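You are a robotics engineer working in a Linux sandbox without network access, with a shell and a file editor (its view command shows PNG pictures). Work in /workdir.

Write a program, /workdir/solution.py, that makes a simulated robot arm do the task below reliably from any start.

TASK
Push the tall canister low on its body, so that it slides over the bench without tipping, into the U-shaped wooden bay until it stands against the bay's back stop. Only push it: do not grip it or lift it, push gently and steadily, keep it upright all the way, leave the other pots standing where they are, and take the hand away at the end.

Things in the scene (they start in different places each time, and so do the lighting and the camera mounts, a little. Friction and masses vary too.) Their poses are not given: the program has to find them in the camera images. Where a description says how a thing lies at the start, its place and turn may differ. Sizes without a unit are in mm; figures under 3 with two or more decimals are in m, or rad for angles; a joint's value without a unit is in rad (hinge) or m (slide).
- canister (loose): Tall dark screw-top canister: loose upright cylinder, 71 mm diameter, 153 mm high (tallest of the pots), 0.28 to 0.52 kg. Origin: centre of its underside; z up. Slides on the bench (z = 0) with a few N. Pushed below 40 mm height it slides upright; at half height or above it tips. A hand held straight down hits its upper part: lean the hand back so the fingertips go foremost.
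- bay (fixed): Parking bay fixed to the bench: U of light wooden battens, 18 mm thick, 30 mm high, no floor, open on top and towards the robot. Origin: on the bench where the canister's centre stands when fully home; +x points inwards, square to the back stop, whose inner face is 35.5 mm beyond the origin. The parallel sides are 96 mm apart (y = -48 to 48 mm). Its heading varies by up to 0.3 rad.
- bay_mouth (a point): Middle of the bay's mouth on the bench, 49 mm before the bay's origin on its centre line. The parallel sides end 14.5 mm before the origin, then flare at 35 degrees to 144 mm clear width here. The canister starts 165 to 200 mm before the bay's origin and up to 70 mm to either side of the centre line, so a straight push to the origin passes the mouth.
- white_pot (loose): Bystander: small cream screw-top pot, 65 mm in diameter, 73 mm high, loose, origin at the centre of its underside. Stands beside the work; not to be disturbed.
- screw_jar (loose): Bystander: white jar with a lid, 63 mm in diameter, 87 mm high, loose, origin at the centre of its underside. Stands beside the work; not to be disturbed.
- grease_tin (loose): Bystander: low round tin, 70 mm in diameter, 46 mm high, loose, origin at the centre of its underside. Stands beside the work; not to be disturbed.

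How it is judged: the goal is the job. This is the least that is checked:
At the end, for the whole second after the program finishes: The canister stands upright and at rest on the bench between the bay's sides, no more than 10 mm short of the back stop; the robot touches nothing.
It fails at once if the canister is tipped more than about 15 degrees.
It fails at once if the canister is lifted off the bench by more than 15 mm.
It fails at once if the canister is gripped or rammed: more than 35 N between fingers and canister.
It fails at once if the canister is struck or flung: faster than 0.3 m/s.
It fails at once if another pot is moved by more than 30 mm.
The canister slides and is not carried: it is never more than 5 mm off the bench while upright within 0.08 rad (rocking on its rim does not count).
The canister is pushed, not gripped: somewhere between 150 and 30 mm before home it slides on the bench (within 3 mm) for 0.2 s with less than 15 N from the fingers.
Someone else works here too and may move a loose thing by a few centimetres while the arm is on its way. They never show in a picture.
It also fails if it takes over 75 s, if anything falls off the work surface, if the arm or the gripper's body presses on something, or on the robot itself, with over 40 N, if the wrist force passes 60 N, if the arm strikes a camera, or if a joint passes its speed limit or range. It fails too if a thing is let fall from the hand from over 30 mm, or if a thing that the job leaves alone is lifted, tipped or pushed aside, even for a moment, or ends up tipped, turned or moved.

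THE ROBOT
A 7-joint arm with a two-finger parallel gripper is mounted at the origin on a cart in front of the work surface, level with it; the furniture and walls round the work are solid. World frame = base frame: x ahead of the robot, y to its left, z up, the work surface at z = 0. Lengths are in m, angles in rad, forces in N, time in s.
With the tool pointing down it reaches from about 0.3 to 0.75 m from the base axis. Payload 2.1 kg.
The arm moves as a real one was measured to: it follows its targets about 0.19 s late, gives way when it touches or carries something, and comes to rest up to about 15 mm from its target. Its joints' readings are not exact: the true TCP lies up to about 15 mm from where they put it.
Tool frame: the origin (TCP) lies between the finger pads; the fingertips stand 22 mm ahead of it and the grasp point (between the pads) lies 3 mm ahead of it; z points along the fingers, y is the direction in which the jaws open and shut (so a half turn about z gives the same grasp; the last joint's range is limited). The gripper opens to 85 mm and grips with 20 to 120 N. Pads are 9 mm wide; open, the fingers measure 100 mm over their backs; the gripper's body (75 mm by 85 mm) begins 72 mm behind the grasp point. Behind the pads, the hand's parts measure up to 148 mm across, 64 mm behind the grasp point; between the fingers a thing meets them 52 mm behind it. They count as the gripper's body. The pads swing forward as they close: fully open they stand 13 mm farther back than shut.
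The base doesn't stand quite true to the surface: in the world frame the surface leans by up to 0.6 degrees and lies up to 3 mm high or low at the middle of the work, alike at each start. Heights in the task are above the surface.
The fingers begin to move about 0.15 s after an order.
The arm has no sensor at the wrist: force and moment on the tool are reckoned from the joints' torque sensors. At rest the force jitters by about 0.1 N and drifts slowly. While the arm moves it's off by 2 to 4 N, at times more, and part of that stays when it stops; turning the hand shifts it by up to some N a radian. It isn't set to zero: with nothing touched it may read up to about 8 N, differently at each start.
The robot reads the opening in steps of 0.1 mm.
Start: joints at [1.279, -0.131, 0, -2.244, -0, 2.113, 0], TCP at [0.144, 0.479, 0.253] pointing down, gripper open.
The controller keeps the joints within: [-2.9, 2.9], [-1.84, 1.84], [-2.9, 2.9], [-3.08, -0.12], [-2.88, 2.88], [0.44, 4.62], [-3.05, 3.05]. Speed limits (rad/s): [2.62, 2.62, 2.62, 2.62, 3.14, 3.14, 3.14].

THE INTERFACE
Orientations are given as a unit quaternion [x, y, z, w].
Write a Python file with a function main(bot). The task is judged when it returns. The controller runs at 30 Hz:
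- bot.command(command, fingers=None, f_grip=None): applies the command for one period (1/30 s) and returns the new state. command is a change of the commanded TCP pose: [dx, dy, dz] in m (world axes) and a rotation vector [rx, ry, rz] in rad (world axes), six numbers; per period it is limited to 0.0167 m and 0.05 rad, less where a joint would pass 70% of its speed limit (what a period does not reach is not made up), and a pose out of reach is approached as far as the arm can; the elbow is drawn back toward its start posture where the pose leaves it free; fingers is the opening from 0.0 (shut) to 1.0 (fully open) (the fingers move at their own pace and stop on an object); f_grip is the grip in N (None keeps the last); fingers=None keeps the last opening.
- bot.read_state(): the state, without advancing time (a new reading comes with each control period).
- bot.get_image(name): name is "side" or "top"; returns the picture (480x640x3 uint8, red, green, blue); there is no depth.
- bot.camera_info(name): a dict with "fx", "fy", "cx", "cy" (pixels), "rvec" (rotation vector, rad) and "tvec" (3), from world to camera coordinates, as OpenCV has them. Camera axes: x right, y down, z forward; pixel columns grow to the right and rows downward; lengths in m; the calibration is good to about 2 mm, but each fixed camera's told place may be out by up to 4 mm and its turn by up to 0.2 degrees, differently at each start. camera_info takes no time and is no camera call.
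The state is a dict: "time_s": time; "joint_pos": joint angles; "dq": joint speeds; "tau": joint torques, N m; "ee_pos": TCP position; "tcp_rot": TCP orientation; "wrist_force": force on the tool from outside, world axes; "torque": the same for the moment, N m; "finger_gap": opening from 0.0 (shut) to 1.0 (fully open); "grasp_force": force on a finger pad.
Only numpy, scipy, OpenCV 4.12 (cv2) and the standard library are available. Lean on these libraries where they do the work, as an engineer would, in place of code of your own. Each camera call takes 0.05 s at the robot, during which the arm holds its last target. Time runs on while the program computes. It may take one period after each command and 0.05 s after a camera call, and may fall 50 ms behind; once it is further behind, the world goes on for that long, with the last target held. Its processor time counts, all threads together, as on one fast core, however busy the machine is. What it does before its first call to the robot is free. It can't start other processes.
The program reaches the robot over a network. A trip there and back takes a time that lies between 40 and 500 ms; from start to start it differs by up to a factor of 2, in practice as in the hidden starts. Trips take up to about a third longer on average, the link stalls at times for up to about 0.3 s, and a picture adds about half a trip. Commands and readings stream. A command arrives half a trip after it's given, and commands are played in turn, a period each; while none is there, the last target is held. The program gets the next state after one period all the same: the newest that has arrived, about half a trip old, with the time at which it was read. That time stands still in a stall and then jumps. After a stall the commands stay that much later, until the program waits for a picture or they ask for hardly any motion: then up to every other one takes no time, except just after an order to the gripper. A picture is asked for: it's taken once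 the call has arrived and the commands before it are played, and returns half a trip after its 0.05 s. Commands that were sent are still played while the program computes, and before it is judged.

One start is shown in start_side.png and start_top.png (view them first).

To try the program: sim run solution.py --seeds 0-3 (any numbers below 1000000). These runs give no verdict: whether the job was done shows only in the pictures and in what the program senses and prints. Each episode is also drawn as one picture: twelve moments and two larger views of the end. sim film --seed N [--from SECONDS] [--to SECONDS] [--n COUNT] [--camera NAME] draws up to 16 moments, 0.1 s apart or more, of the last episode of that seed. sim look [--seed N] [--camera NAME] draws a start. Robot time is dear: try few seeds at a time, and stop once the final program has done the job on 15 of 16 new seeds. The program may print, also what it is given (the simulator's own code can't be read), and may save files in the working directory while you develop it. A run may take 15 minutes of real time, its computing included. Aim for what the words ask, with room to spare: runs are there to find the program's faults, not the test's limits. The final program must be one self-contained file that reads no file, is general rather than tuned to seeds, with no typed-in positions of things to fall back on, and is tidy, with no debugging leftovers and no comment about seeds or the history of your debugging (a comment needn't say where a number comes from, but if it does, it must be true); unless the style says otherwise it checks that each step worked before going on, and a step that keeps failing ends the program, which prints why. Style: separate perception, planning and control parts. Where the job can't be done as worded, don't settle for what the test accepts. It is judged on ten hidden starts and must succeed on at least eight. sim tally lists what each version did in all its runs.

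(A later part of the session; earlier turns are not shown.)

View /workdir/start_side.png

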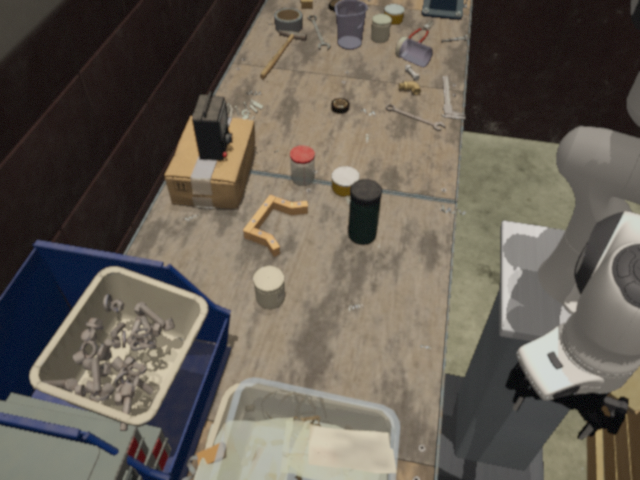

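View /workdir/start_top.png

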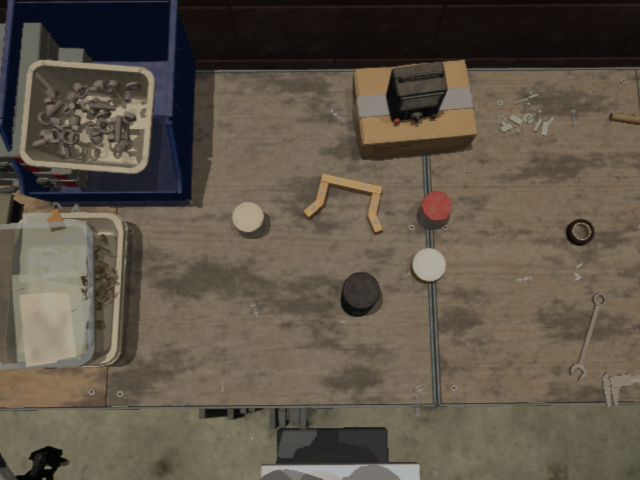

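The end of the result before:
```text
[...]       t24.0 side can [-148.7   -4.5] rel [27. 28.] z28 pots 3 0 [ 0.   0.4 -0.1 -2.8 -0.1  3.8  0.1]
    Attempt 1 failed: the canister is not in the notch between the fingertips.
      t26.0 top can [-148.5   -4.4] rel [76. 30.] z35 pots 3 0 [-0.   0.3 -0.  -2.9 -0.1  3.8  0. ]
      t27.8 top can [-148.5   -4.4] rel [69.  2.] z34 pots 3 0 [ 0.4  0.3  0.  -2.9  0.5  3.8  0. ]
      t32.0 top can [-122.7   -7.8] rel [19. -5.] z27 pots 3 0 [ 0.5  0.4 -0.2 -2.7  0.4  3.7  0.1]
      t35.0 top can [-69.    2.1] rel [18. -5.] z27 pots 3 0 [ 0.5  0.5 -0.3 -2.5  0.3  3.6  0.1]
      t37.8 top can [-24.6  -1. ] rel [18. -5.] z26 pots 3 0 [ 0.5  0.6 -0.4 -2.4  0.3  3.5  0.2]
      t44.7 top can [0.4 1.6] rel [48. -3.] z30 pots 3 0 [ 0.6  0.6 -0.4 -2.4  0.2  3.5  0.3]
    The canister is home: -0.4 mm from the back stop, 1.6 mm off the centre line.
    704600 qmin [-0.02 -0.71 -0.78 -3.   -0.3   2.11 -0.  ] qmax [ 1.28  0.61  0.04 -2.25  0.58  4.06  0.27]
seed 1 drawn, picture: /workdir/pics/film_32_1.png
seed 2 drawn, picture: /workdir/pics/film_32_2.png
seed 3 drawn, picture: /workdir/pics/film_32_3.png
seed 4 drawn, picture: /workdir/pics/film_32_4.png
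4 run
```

```bash
cd /workdir; sed -n '165,600p' solution.py; awk 'length>120' solution.py
```

```text
    def cost(centre):
        inner, outer = (view.sample(grey, centre + rays * (CAN_RADIUS + step), CAN_RIM_HEIGHT)
                        for step in (-0.0015, 0.0015))
        return -np.mean(np.tanh((outer - inner) / 0.5))

    return refine(cost, rough, [0.001, 0.001])


def find_pots(view, known, canister):
    """Where the bystanders stand, from their white, cream or red lids.

    A known pot is sought near its last place, and keeps that place if it is hidden.
    """
    plan = view.plan(np.log(view.image[..., 0] + 10), POT_HEIGHT)
    bright = cv2.blur(plan, (23, 23)) > np.maximum(cv2.blur(plan, (51, 51)), np.median(plan) - 0.45)
    score = np.maximum(rim_map(plan, 0.032), rim_map(plan, 0.034)) * bright
    score[distance_map(canister) < 0.055] = 0
    pots = []
    for last in known + [None] * (3 - len(known)):
        value, centre = peak(score if last is None else score * (distance_map(last) < 0.07))
        if value > 0.5:
            pots.append(centre)
            score[distance_map(centre) < 0.06] = 0
        elif last is not None:
            pots.append(last)
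    return pots


class Scene:
    """The bay, the canister and the pots as last seen.

    The bay is the mean of what the two cameras see. Loose things are measured
    from the bay in the same camera, so that its mounting error drops out.
    """

    def __init__(self, bot):
        self.bot = bot
        self.bay_in = {}
        for name in ("side", "top", "side", "top"):
            if name not in self.bay_in and (bay := find_bay(self.view(name))):
                self.bay_in[name] = bay
        if not self.bay_in:
            raise StepFailed("neither camera shows the bay")
        origins = np.array([bay.origin for bay in self.bay_in.values()])
        if np.linalg.norm(origins[0] - origins[-1]) > 0.03:
            raise StepFailed("the cameras disagree on where the bay is")
        self.bay = Bay(origins.mean(axis=0), np.mean([bay.heading for bay in self.bay_in.values()]))
        self.canister, self.pots = None, []
        self.look(self.bay.to_world([-0.18, 0]), within=0.16)

    def view(self, name):
        return View(self.bot.get_image(name), self.bot.camera_info(name))

    def look(self, expected=None, within=0.10):
        """Find the canister afresh and return its place.

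        The view from above is the sharper one, but the arm may hide the lid there
        and has dark round caps of its own. So an unexpected place is put to the
        side camera, which has the last word.
        """
        expected = self.canister if expected is None else expected
        for _ in range(2):
            place = self.look_from("top", expected, within)
            if place is None or np.linalg.norm(place - expected) > 0.02:
                second = self.look_from("side", expected, within)
                if place is None or (second is not None and np.linalg.norm(second - place) > 0.01):
                    place = second
            if place is not None:
                self.canister = place
                return place
        raise StepFailed("neither camera shows the canister standing upright")

    def look_from(self, name, expected, within):
        view, error = self.view(name), self.bay_in.get(name, self.bay).origin - self.bay.origin
        place = find_canister(view, expected + error, within)
        if name == "top":
            self.pots = find_pots(view, self.pots, expected if place is None else place)
        return None if place is None else place - error


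# ------------------------------------------------------------------ planning

OPENING = 0.52              # 44 mm between the pads: a notch, far too narrow to take the canister
TIP_AHEAD = 0.019           # fingertips ahead of the TCP at that opening
SEAT = 0.026                # fingertips to the centre of a canister that sits in the notch
STANDOFF = 0.070            # the same distance while the hand waits behind it
HOVER_LEAN, LANDING_LEAN, PUSH_LEAN = 0.15, 0.50, 0.65
HOVER_HEIGHT = 0.21
LOW_HEIGHT = 0.04           # clear of the bench whatever the arm's error
PUSH_LIFT = 0.018           # above where the tips touch the bench; below the back stop's top edge
SEATING_PUSH = 0.035        # enough for the canister to roll into the notch
GATE = -0.065               # here, along the bay's axis, the canister is to be on the centre line
LAST_STRETCH = -0.022       # from here the hand is square to the back stop
MAX_SKEW = 0.85             # facing further from straight out, the wrist swings wide of the work
MAX_CRAB = 0.35             # between facing and pushing; the notch holds about twice that
MIN_WRIST_REACH = 0.222     # any nearer the shoulder, the elbow folds to its limit
LANDING_RADIUS = 0.428      # from the base axis; the elbow stays off its limit all the way down
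ELBOW_DRIFT = 0.045         # how far the arm's plane turns from straight out, per radian swung in

# The low parts of the hand from above, as discs: ahead of the fingertips, to their left, radius.
FOOTPRINT = np.array([[-0.007, 0.026, 0.010], [-0.007, -0.026, 0.010], [-0.04, 0.05, 0.025],
                      [-0.04, -0.05, 0.025], [-0.05, 0, 0.043], [-0.12, 0, 0.045]])
FOOTPRINT_PUSHING = np.vstack([FOOTPRINT, [SEAT, 0, CAN_RADIUS]])


@dataclass(frozen=True)
class HandPose:
    """The point between the fingertips, the way the hand faces and how far it leans back."""
    x: float
    y: float
    height: float
    heading: float
    lean: float = PUSH_LEAN

    @property
    def tip(self):
        return np.array([self.x, self.y, self.height])

    @property
    def rotation(self):
        return Rotation.from_euler("xyz", [np.pi, -self.lean, self.heading])

    def towards(self, other, share):
        return HandPose(*((1 - share) * np.array(astuple(self)) + share * np.array(astuple(other))))

    def in_reach(self):
        wrist = self.tip - self.rotation.apply([0.088, 0, 0.295])
        return np.linalg.norm(wrist - [0, 0, 0.333]) > MIN_WRIST_REACH


def behind(centre, distance, height, heading):
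    return HandPose(*(centre - distance * unit(heading)), height, heading)


def clearance(poses, things, footprint=FOOTPRINT):
    """The least room between the hand and any of the round things, on a path through the poses."""
    corners = np.array([astuple(pose) for pose in poses])
    room = np.inf
    for x, y, _, heading, _ in np.linspace(corners[:-1], corners[1:], 8).reshape(-1, 5):
        discs = [x, y] + footprint[:, :2] @ turn(heading).T
        gaps = np.linalg.norm(discs - np.reshape(things, (-1, 1, 2)), axis=2) - footprint[:, 2]
        room = np.min(gaps - POT_RADIUS, initial=room)
    return room


def plan_route(bay, canister, pots):
    """The canister's next places on its way in, each with the hand's heading there."""
    along, across = bay.to_local(canister)
    slant = bearing([max(GATE - along, 0.06), -across])
    direction, outwards = bay.heading + slant, bearing(canister)
    wanted = np.clip(bay.heading + 0.7 * slant, outwards - MAX_SKEW, outwards + MAX_SKEW)
    for least_room, crab in ((0.02, MAX_CRAB), (0.003, MAX_CRAB + 0.2)):
        for heading in sorted(direction + np.linspace(-crab, crab, 15), key=lambda h: abs(h - wanted)):
            stops = []
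            if along + SEATING_PUSH < GATE - 0.015:
                stops += [(canister + SEATING_PUSH * unit(direction), heading), (bay.to_world([GATE, 0]), heading)]
            if along < LAST_STRETCH - 0.01:
                stops += [(bay.to_world([LAST_STRETCH, 0]), bay.heading)]
            stops += [(bay.origin, bay.heading)]
            path = [behind(place, SEAT, LOW_HEIGHT, facing) for place, facing in [(canister, heading), *stops]]
            if clearance(path, pots, FOOTPRINT_PUSHING) > least_room:
                return stops
    raise StepFailed("a pot stands in the canister's way")


def plan_standoff(bay, canister, pots):
    """The pose behind the canister from which to start the route: in reach and clear of the pots."""
    place, wanted = plan_route(bay, canister, pots)[0]
    for least_room in (0.02, 0.003):
        for swerve in sorted(np.linspace(-0.7, 0.7, 29), key=abs):
            pose = behind(canister, STANDOFF, LOW_HEIGHT, wanted + swerve)
            if pose.in_reach() and clearance([pose, behind(place, SEAT, LOW_HEIGHT, wanted)], pots) > least_room:
                return pose
    raise StepFailed("there is no way to get behind the canister, in reach and clear of the pots")


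def plan_landing(start, standoff, canister, pots):
    """Where to come down on the way from the start pose to the standoff.

    The wrist passes through its straight position as the hand comes down and
    leans back. It does so calmly only with the hand facing along the arm, so the
    hand turns later. It comes down to one side of a near canister, with room to
    spare in case something is moved meanwhile.
    """
    side = 1 if standoff.heading < bearing(canister) else -1
    things, choices = [canister, *pots], []
    for swing in np.arange(0, 0.55, 0.02):
        outwards = bearing(canister) + side * swing
        heading = outwards + ELBOW_DRIFT * (bearing(start.tip) - outwards)
        pose = HandPose(*LANDING_RADIUS * unit(outwards), LOW_HEIGHT, heading, LANDING_LEAN)
        room_down, room_on = clearance([pose, pose], things), clearance([pose, standoff], things)
        if room_on > 0.008:
            choices.append((min(room_down, 0.055) + 2 * min(room_on, 0.025) - 0.01 * swing, pose))
    if not choices:
        raise StepFailed("there is no free place for the hand to come down")
    return max(choices, key=lambda choice: choice[0])[1]


def plan_retreat(pose, pots):
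    """Back and up from the pose, as far as reach and the pots allow."""
    for distance in (0.09, 0.045):
        away = behind(pose.tip[:2], distance, pose.height + 0.6 * distance, pose.heading)
        if away.in_reach() and clearance([pose, away], pots) > 0.01:
            return away
    return pose


# ------------------------------------------------------------------- control

PERIOD = 1 / 30
FREE_SPEED, NEAR_SPEED, PUSH_SPEED, FEEL_SPEED = 0.20, 0.07, 0.03, 0.010
TURN_SPEED = 0.45
TRIM_GAIN = 0.7             # 1/s, slow enough for the arm's lag and the network's
TOUCH_FORCE, BLOCKED_FORCE, COLLISION_FORCE = 5.5, 10.0, 25.0


class Arm:
    """Straight moves of the fingertips, trimmed by the arm's readings and watched for force."""

    def __init__(self, bot):
        self.bot = bot
        _, pitch, heading = self.rotation().as_euler("xyz")
        self.target = HandPose(*self.tip(), heading, -pitch)
        self.trail = deque([self.target.tip], maxlen=40)
        self.forces = deque([bot.read_state()["wrist_force"]], maxlen=5)

    def rotation(self):
        return Rotation.from_quat(self.bot.read_state()["tcp_rot"])

    def tip(self):
        return self.bot.read_state()["ee_pos"] + self.rotation().apply([0, 0, TIP_AHEAD])

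    def force(self):
        return np.mean(self.forces, axis=0)

    def send(self, command):
        self.forces.append(self.bot.command(command, fingers=OPENING, f_grip=20)["wrist_force"])
        self.trail.append(self.target.tip)

    def step(self, pose, trim):
        old, new = self.target.rotation, pose.rotation
        shift = pose.tip - self.target.tip - new.apply([0, 0, TIP_AHEAD]) + old.apply([0, 0, TIP_AHEAD])
        if trim:
            # Readings come late, so the error is taken to the nearest of the recent targets.
            errors = np.array(self.trail) - self.tip()
            error = errors[np.argmin(np.linalg.norm(errors, axis=1))]
            shift += TRIM_GAIN * PERIOD * np.clip(error, -0.01, 0.01)
        self.target = pose
        self.send(np.r_[shift, (new * old.inv()).as_rotvec()])

    def hold(self, seconds):
        for _ in range(round(seconds / PERIOD)):
            self.send(np.zeros(6))

    def glide(self, pose, speed, stop=lambda: False):
        """Move to the pose, easing in and out. True if `stop` cut the move short."""
        start = self.target
        seconds = max(np.linalg.norm(pose.tip - start.tip) / speed,
                      (pose.rotation * start.rotation.inv()).magnitude() / TURN_SPEED, PERIOD)
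        pace = np.convolve(np.ones(int(np.ceil(seconds / PERIOD))), np.hanning(14))
        for share in np.cumsum(pace) / pace.sum():
            self.step(start.towards(pose, share), trim=speed < FREE_SPEED)
            if stop():
                return True
        return False

    def move(self, pose, speed, force_limit=COLLISION_FORCE):
        """Glide to the pose, but go back the same way if the hand is blocked."""
        start, base = self.target, self.force()
        if self.glide(pose, speed, lambda: np.linalg.norm(self.force() - base) > force_limit):
            self.glide(start, max(speed, NEAR_SPEED))
            self.hold(0.7)
            raise StepFailed(f"the hand met more than {force_limit:.0f} N on its way")

    def check_arrival(self):
        """Make sure that the hand is at its target, and make up what the controller left out."""
        for _ in range(3):
            shift = self.target.tip - self.tip()
            spin = (self.target.rotation * self.rotation().inv()).as_rotvec()
            if np.linalg.norm(shift) < 0.02 and np.linalg.norm(spin) < 0.08:
                return
            for _ in range(20):
                self.send(np.r_[np.clip(shift, -0.02, 0.02), np.clip(spin, -0.2, 0.2)] / 20)
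            self.hold(1.0)
        raise StepFailed("the arm does not get to the pose it is sent to")

    def feel(self, pose):
        """Creep towards the pose until something firm resists. True if it did."""
        way = (pose.tip - self.target.tip) / np.linalg.norm(pose.tip - self.target.tip)
        base = self.force()

        def resisted():
            return (base - self.force()) @ way > TOUCH_FORCE

        while True:
            stopped = self.glide(pose, FEEL_SPEED, resisted)
            self.hold(0.7)
            if resisted() or not stopped:
                return resisted()


# ------------------------------------------------------------------- the job

ATTEMPTS = 3
LAST_START = 48.0           # s; a later attempt might not be over in time


class Job:
    def __init__(self, bot):
        self.arm, self.scene = Arm(bot), Scene(bot)
        self.start, self.landed = self.arm.target, False
        self.push_height = None     # in the arm's readings; known once the bench is felt

    def standoff(self):
        return plan_standoff(self.scene.bay, self.scene.canister, self.scene.pots)

    def landing(self):
        return plan_landing(self.start, self.standoff(), self.scene.canister, self.scene.pots)

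    def look(self, expected=None):
        """Let the arm come to rest, then look."""
        self.arm.hold(0.35)
        return self.scene.look(expected)

    def come_down(self):
        """Go over the landing place, see that it is still free, and come down leaning back."""
        for _ in range(3):
            landing = self.landing()
            self.arm.move(replace(landing, height=HOVER_HEIGHT, lean=HOVER_LEAN), FREE_SPEED)
            before = np.array([self.scene.canister, *self.scene.pots])
            after = np.array([self.look(), *self.scene.pots])
            if before.shape == after.shape and np.abs(after - before).max() < 0.008:
                self.arm.check_arrival()
                self.arm.move(landing, NEAR_SPEED)
                self.landed = True
                return
        raise StepFailed("the things on the bench do not stay in one place")

    def back_off(self, distance):
        """Straight back, and a little up, as the hand sags when the arm reverses."""
        now = self.arm.target
        self.arm.glide(behind(now.tip[:2], distance, now.height + 0.2 * distance, now.heading), NEAR_SPEED)

    def line_up(self, height):
        """Get behind the canister, until a fresh look confirms that it is still there."""
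        for _ in range(4):
            canister = self.look()
            pose, now = replace(self.standoff(), height=height), self.arm.target
            if np.linalg.norm(pose.tip - now.tip) < 0.006 and abs(pose.heading - now.heading) < 0.08:
                self.arm.check_arrival()
                return
            if clearance([now, pose], [canister]) < 0.01:
                self.back_off(np.clip(0.06 - (canister - now.tip[:2]) @ unit(now.heading), 0, 0.08))
            self.arm.move(pose, NEAR_SPEED)
        raise StepFailed("the canister does not stay in one place")

    def feel_bench(self):
        """Touch the bench behind the canister to learn its height in the arm's readings."""
        start = self.arm.target
        found = self.arm.feel(replace(start, height=-0.035))
        touched = self.arm.tip()[2]
        if not found or touched > 0.03:
            self.arm.glide(start, NEAR_SPEED)
            raise StepFailed("the fingertips did not find the bench where it should be")
        self.push_height = touched + PUSH_LIFT
        self.arm.glide(replace(start, height=self.push_height), NEAR_SPEED)

    def push(self):
        """Slide the canister along its route and then against the back stop."""
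        bay, height = self.scene.bay, self.push_height
        route = plan_route(bay, self.scene.canister, self.scene.pots)
        self.arm.move(behind(self.scene.canister, SEAT - 0.005, height, self.arm.target.heading),
                      PUSH_SPEED, BLOCKED_FORCE)
        offset, tolerance = np.zeros(2), 0.022      # canister less the notch as the arm reckons it
        for place, heading in route[:-1]:
            self.arm.move(behind(place - offset, SEAT, height, heading), PUSH_SPEED, BLOCKED_FORCE)
            seen = self.look(place) - self.arm.tip()[:2] - SEAT * unit(heading)
            if np.abs((seen - offset) @ turn(heading)).max() > tolerance:
                raise StepFailed("the canister is not in the notch between the fingertips")
            offset, tolerance = seen, 0.016
        if not self.arm.feel(behind(bay.to_world([0.028, 0]) - offset, SEAT, height, bay.heading)):
            raise StepFailed("the canister did not meet the back stop")

    def check_home(self):
        along, across = self.scene.bay.to_local(self.look(self.scene.bay.origin))
        where = f"{-1000 * along:.1f} mm from the back stop, {1000 * across:.1f} mm off the centre line"
        if along < -0.004 or abs(across) > 0.018:
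            raise StepFailed(f"the canister is not home but {where}")
        print(f"The canister is home: {where}.")

    def attempt(self):
        if not self.landed:
            self.come_down()
        if self.push_height is None:
            self.line_up(LOW_HEIGHT)
            self.feel_bench()
        self.line_up(self.push_height)
        standoff = self.arm.target
        try:
            self.push()
        finally:
            self.back_off(min(0.055, np.linalg.norm(self.arm.target.tip - standoff.tip)))
        self.check_home()

    def withdraw(self):
        if self.landed:
            self.arm.glide(plan_retreat(self.arm.target, self.scene.pots), NEAR_SPEED)
        self.arm.hold(0.7)


def main(bot):
    try:
        job = Job(bot)
    except StepFailed as why:
        print(f"Stopped before moving: {why}.")
        return
    for number in range(1, ATTEMPTS + 1):
        try:
            job.attempt()
            break
        except StepFailed as why:
            print(f"Attempt {number} failed: {why}.")
            if number == ATTEMPTS or bot.read_state()["time_s"] > LAST_START:
                print("Giving up.")
                break
    job.withdraw()
```

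```bash
cd /workdir; sim run solution.py --seeds 2000-2007 | grep -v drawn | grep -v printed:
```

```text
seed 2000: ran (40.48 s)
  peaks (forces smoothed over 0.04 s; joint_speed as a share of its limit): {'wrist_N': 13.41, 'joint_speed': 0.19}
    The canister is home: -0.2 mm from the back stop, -3.0 mm off the centre line.
seed 2001: ran (45.18 s)
  peaks (forces smoothed over 0.04 s; joint_speed as a share of its limit): {'wrist_N': 15.57, 'joint_speed': 0.28}
    The canister is home: 0.1 mm from the back stop, -3.4 mm off the centre line.
seed 2002: ran (42.43 s)
  peaks (forces smoothed over 0.04 s; joint_speed as a share of its limit): {'wrist_N': 17.91, 'joint_speed': 0.23}
    The canister is home: -0.4 mm from the back stop, -3.5 mm off the centre line.
seed 2003: ran (40.91 s)
  peaks (forces smoothed over 0.04 s; joint_speed as a share of its limit): {'wrist_N': 14.66, 'joint_speed': 0.19}
    The canister is home: 0.2 mm from the back stop, -3.5 mm off the centre line.
seed 2004: ran (42.83 s)
  peaks (forces smoothed over 0.04 s; joint_speed as a share of its limit): {'wrist_N': 14.62, 'joint_speed': 0.33}
    The canister is home: -0.1 mm from the back stop, -3.4 mm off the centre line.
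seed 2005: ran (42.75 s)
  peaks (forces smoothed over 0.04 s; joint_speed as a share of its limit): {'wrist_N': 15.06, 'joint_speed': 0.2}
    The canister is home: -0.5 mm from the back stop, -0.1 mm off the centre line.
seed 2006: ran (43.29 s)
  peaks (forces smoothed over 0.04 s; joint_speed as a share of its limit): {'wrist_N': 16.15, 'joint_speed': 0.24}
    The canister is home: 0.1 mm from the back stop, 2.6 mm off the centre line.
seed 2007: ran (44.18 s)
  peaks (forces smoothed over 0.04 s; joint_speed as a share of its limit): {'wrist_N': 17.18, 'joint_speed': 0.2}
    The canister is home: -0.4 mm from the back stop, 1.0 mm off the centre line.
8 run
```

```bash
cd /workdir; sim run solution.py --seeds 2008-2015 | grep -v drawn | grep -v printed:; sim tally; python3 - <<'E'
import cv2,glob,numpy as np
ims=[cv2.imread(glob.glob(f'pics/film_*_{s}.png')[0]) for s in range(2000,2016)]
t=[np.hstack([i[760:1000,170:410],i[770:1010,750:990]]) for i in ims]
cv2.imwrite('o.png',np.vstack([np.hstack(t[k:k+4]) for k in range(0,16,4)]))
E
p=$(sim film --seed 2002 --from 22 --to 40 --n 16 --camera side | grep -o '/workdir[^ ]*png'); cp $p o2.png
```

View /workdir/o.png

View /workdir/o2.png

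```text
seed 2008: ran (40.63 s)
  peaks (forces smoothed over 0.04 s; joint_speed as a share of its limit): {'wrist_N': 14.19, 'joint_speed': 0.25}
    The canister is home: -0.4 mm from the back stop, -2.2 mm off the centre line.
seed 2009: ran (44.19 s)
  peaks (forces smoothed over 0.04 s; joint_speed as a share of its limit): {'wrist_N': 15.11, 'joint_speed': 0.2}
    The canister is home: -0.4 mm from the back stop, -3.5 mm off the centre line.
seed 2010: ran (39.83 s)
  peaks (forces smoothed over 0.04 s; joint_speed as a share of its limit): {'wrist_N': 17.18, 'joint_speed': 0.31}
    The canister is home: -0.7 mm from the back stop, 0.4 mm off the centre line.
seed 2011: ran (39.54 s, 0.15 s of it while the program computed)
  peaks (forces smoothed over 0.04 s; joint_speed as a share of its limit): {'wrist_N': 12.59, 'joint_speed': 0.22}
    The canister is home: -0.3 mm from the back stop, -1.4 mm off the centre line.
seed 2012: ran (43.05 s)
  peaks (forces smoothed over 0.04 s; joint_speed as a share of its limit): {'wrist_N': 17.27, 'joint_speed': 0.19}
    The canister is home: -0.5 mm from the back stop, 4.3 mm off the centre line.
seed 2013: ran (40.56 s)
  peaks (forces smoothed over 0.04 s; joint_speed as a share of its limit): {'wrist_N': 16.42, 'joint_speed': 0.21}
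    The canister is home: -0.1 mm from the back stop, 0.0 mm off the centre line.
seed 2014: ran (40.31 s, 0.12 s of it while the program computed)
  peaks (forces smoothed over 0.04 s; joint_speed as a share of its limit): {'wrist_N': 15.0, 'joint_speed': 0.36}
    The canister is home: -0.6 mm from the back stop, 5.9 mm off the centre line.
seed 2015: ran (45.28 s, 0.07 s of it while the program computed)
  peaks (forces smoothed over 0.04 s; joint_speed as a share of its limit): {'wrist_N': 11.99, 'joint_speed': 0.23}
    The canister is home: 0.4 mm from the back stop, -1.6 mm off the centre line.
8 run
version 1, grab.py: 8 runs, on seeds 0-7; peak wrist force 0 N, highest fall 0 mm, largest shift of a thing to be left alone 0 mm
version 2, exp1.py: 2 runs, on seeds 0-1; peak wrist force 17 N, highest fall 0 mm, largest shift of a thing to be left alone 0 mm
version 3, dev.py: 4 runs, on seeds 0-3; peak wrist force 15 N, highest fall 0 mm, largest shift of a thing to be left alone 0 mm
version 4, dev.py: 8 runs, on seeds 4-11; peak wrist force 20 N, highest fall 0 mm, largest shift of a thing to be left alone 0 mm
version 5, dev.py: 6 runs, on seeds 106,119,127,132,146,157; peak wrist force 17 N, highest fall 0 mm, largest shift of a thing to be left alone 0 mm
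version 6, dev.py: 4 runs, on seeds 1-4; peak wrist force 16 N, highest fall 0 mm, largest shift of a thing to be left alone 0 mm
version 7, solution.py as it stands: 16 runs, on seeds 2000-2015; peak wrist force 18 N, highest fall 0 mm, largest shift of a thing to be left alone 0 mm
```

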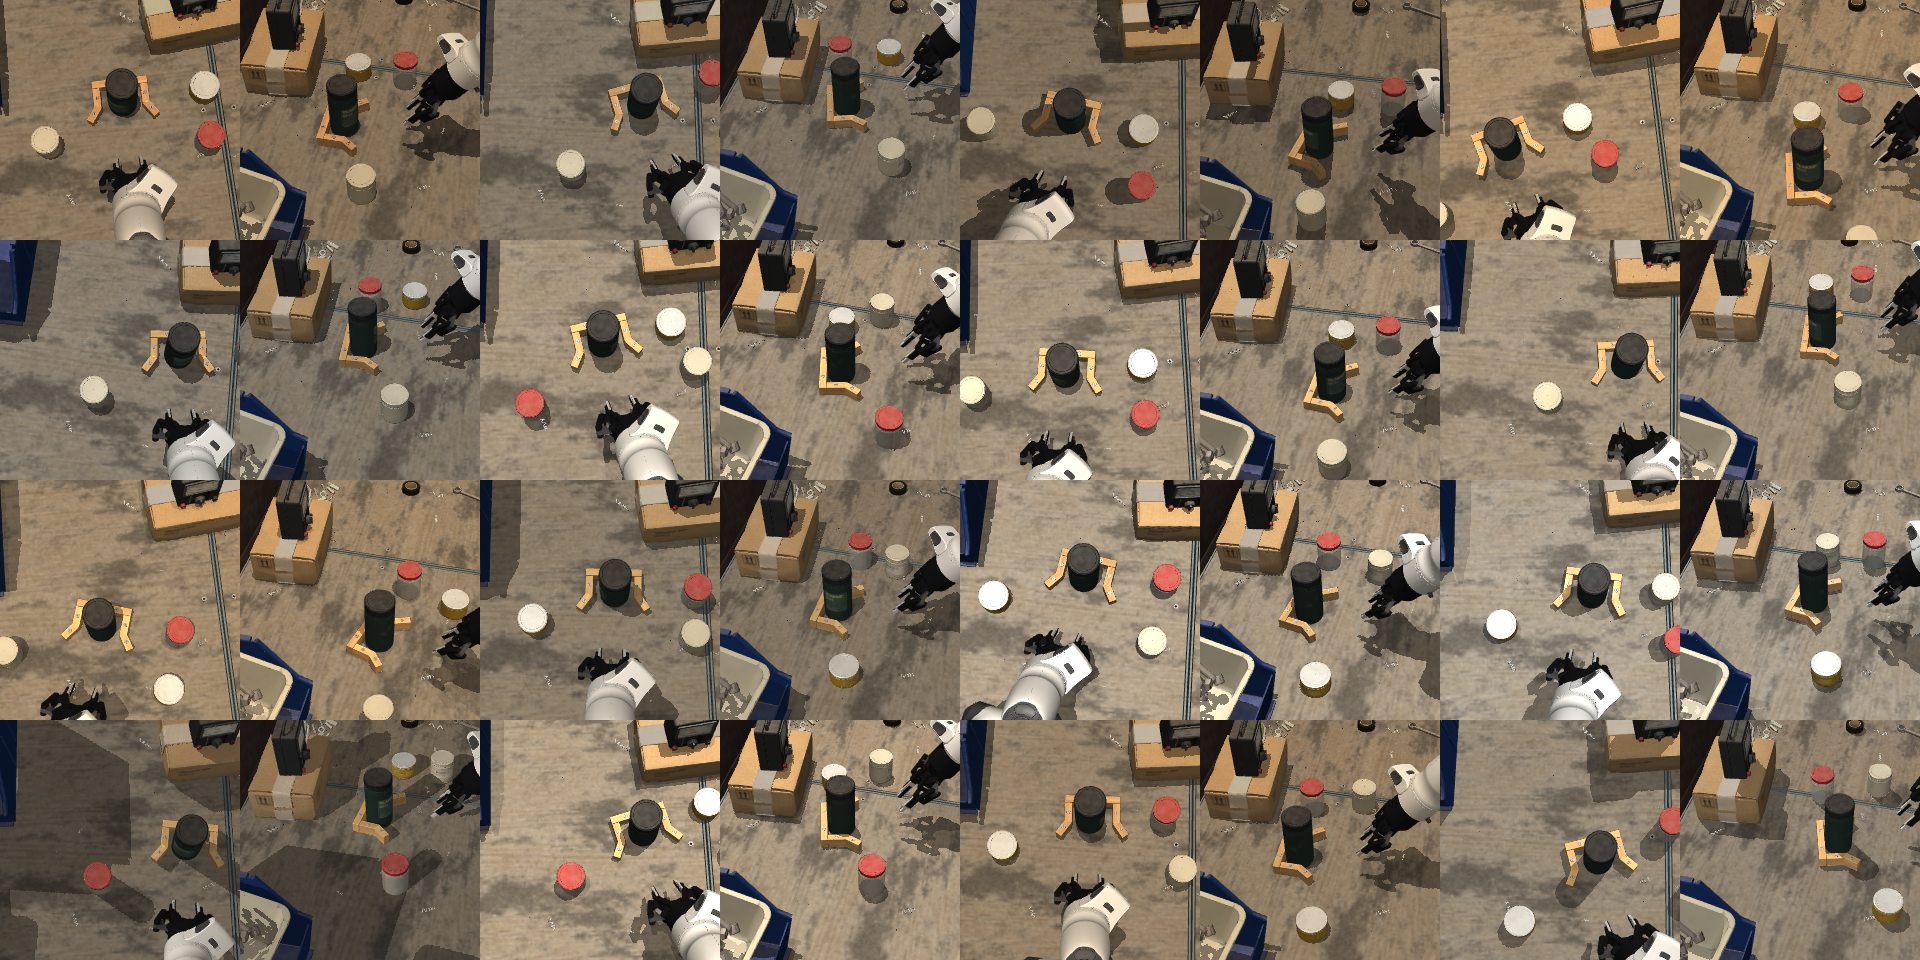

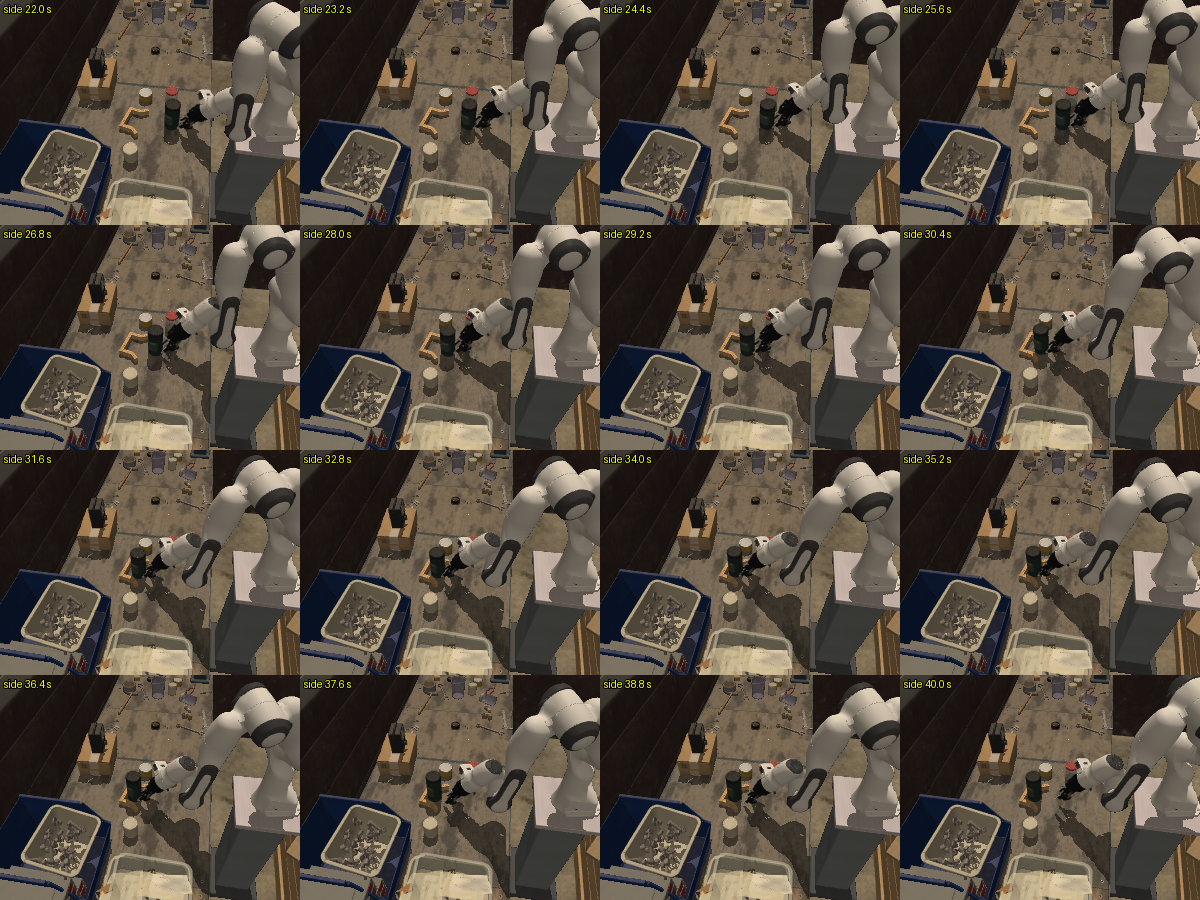

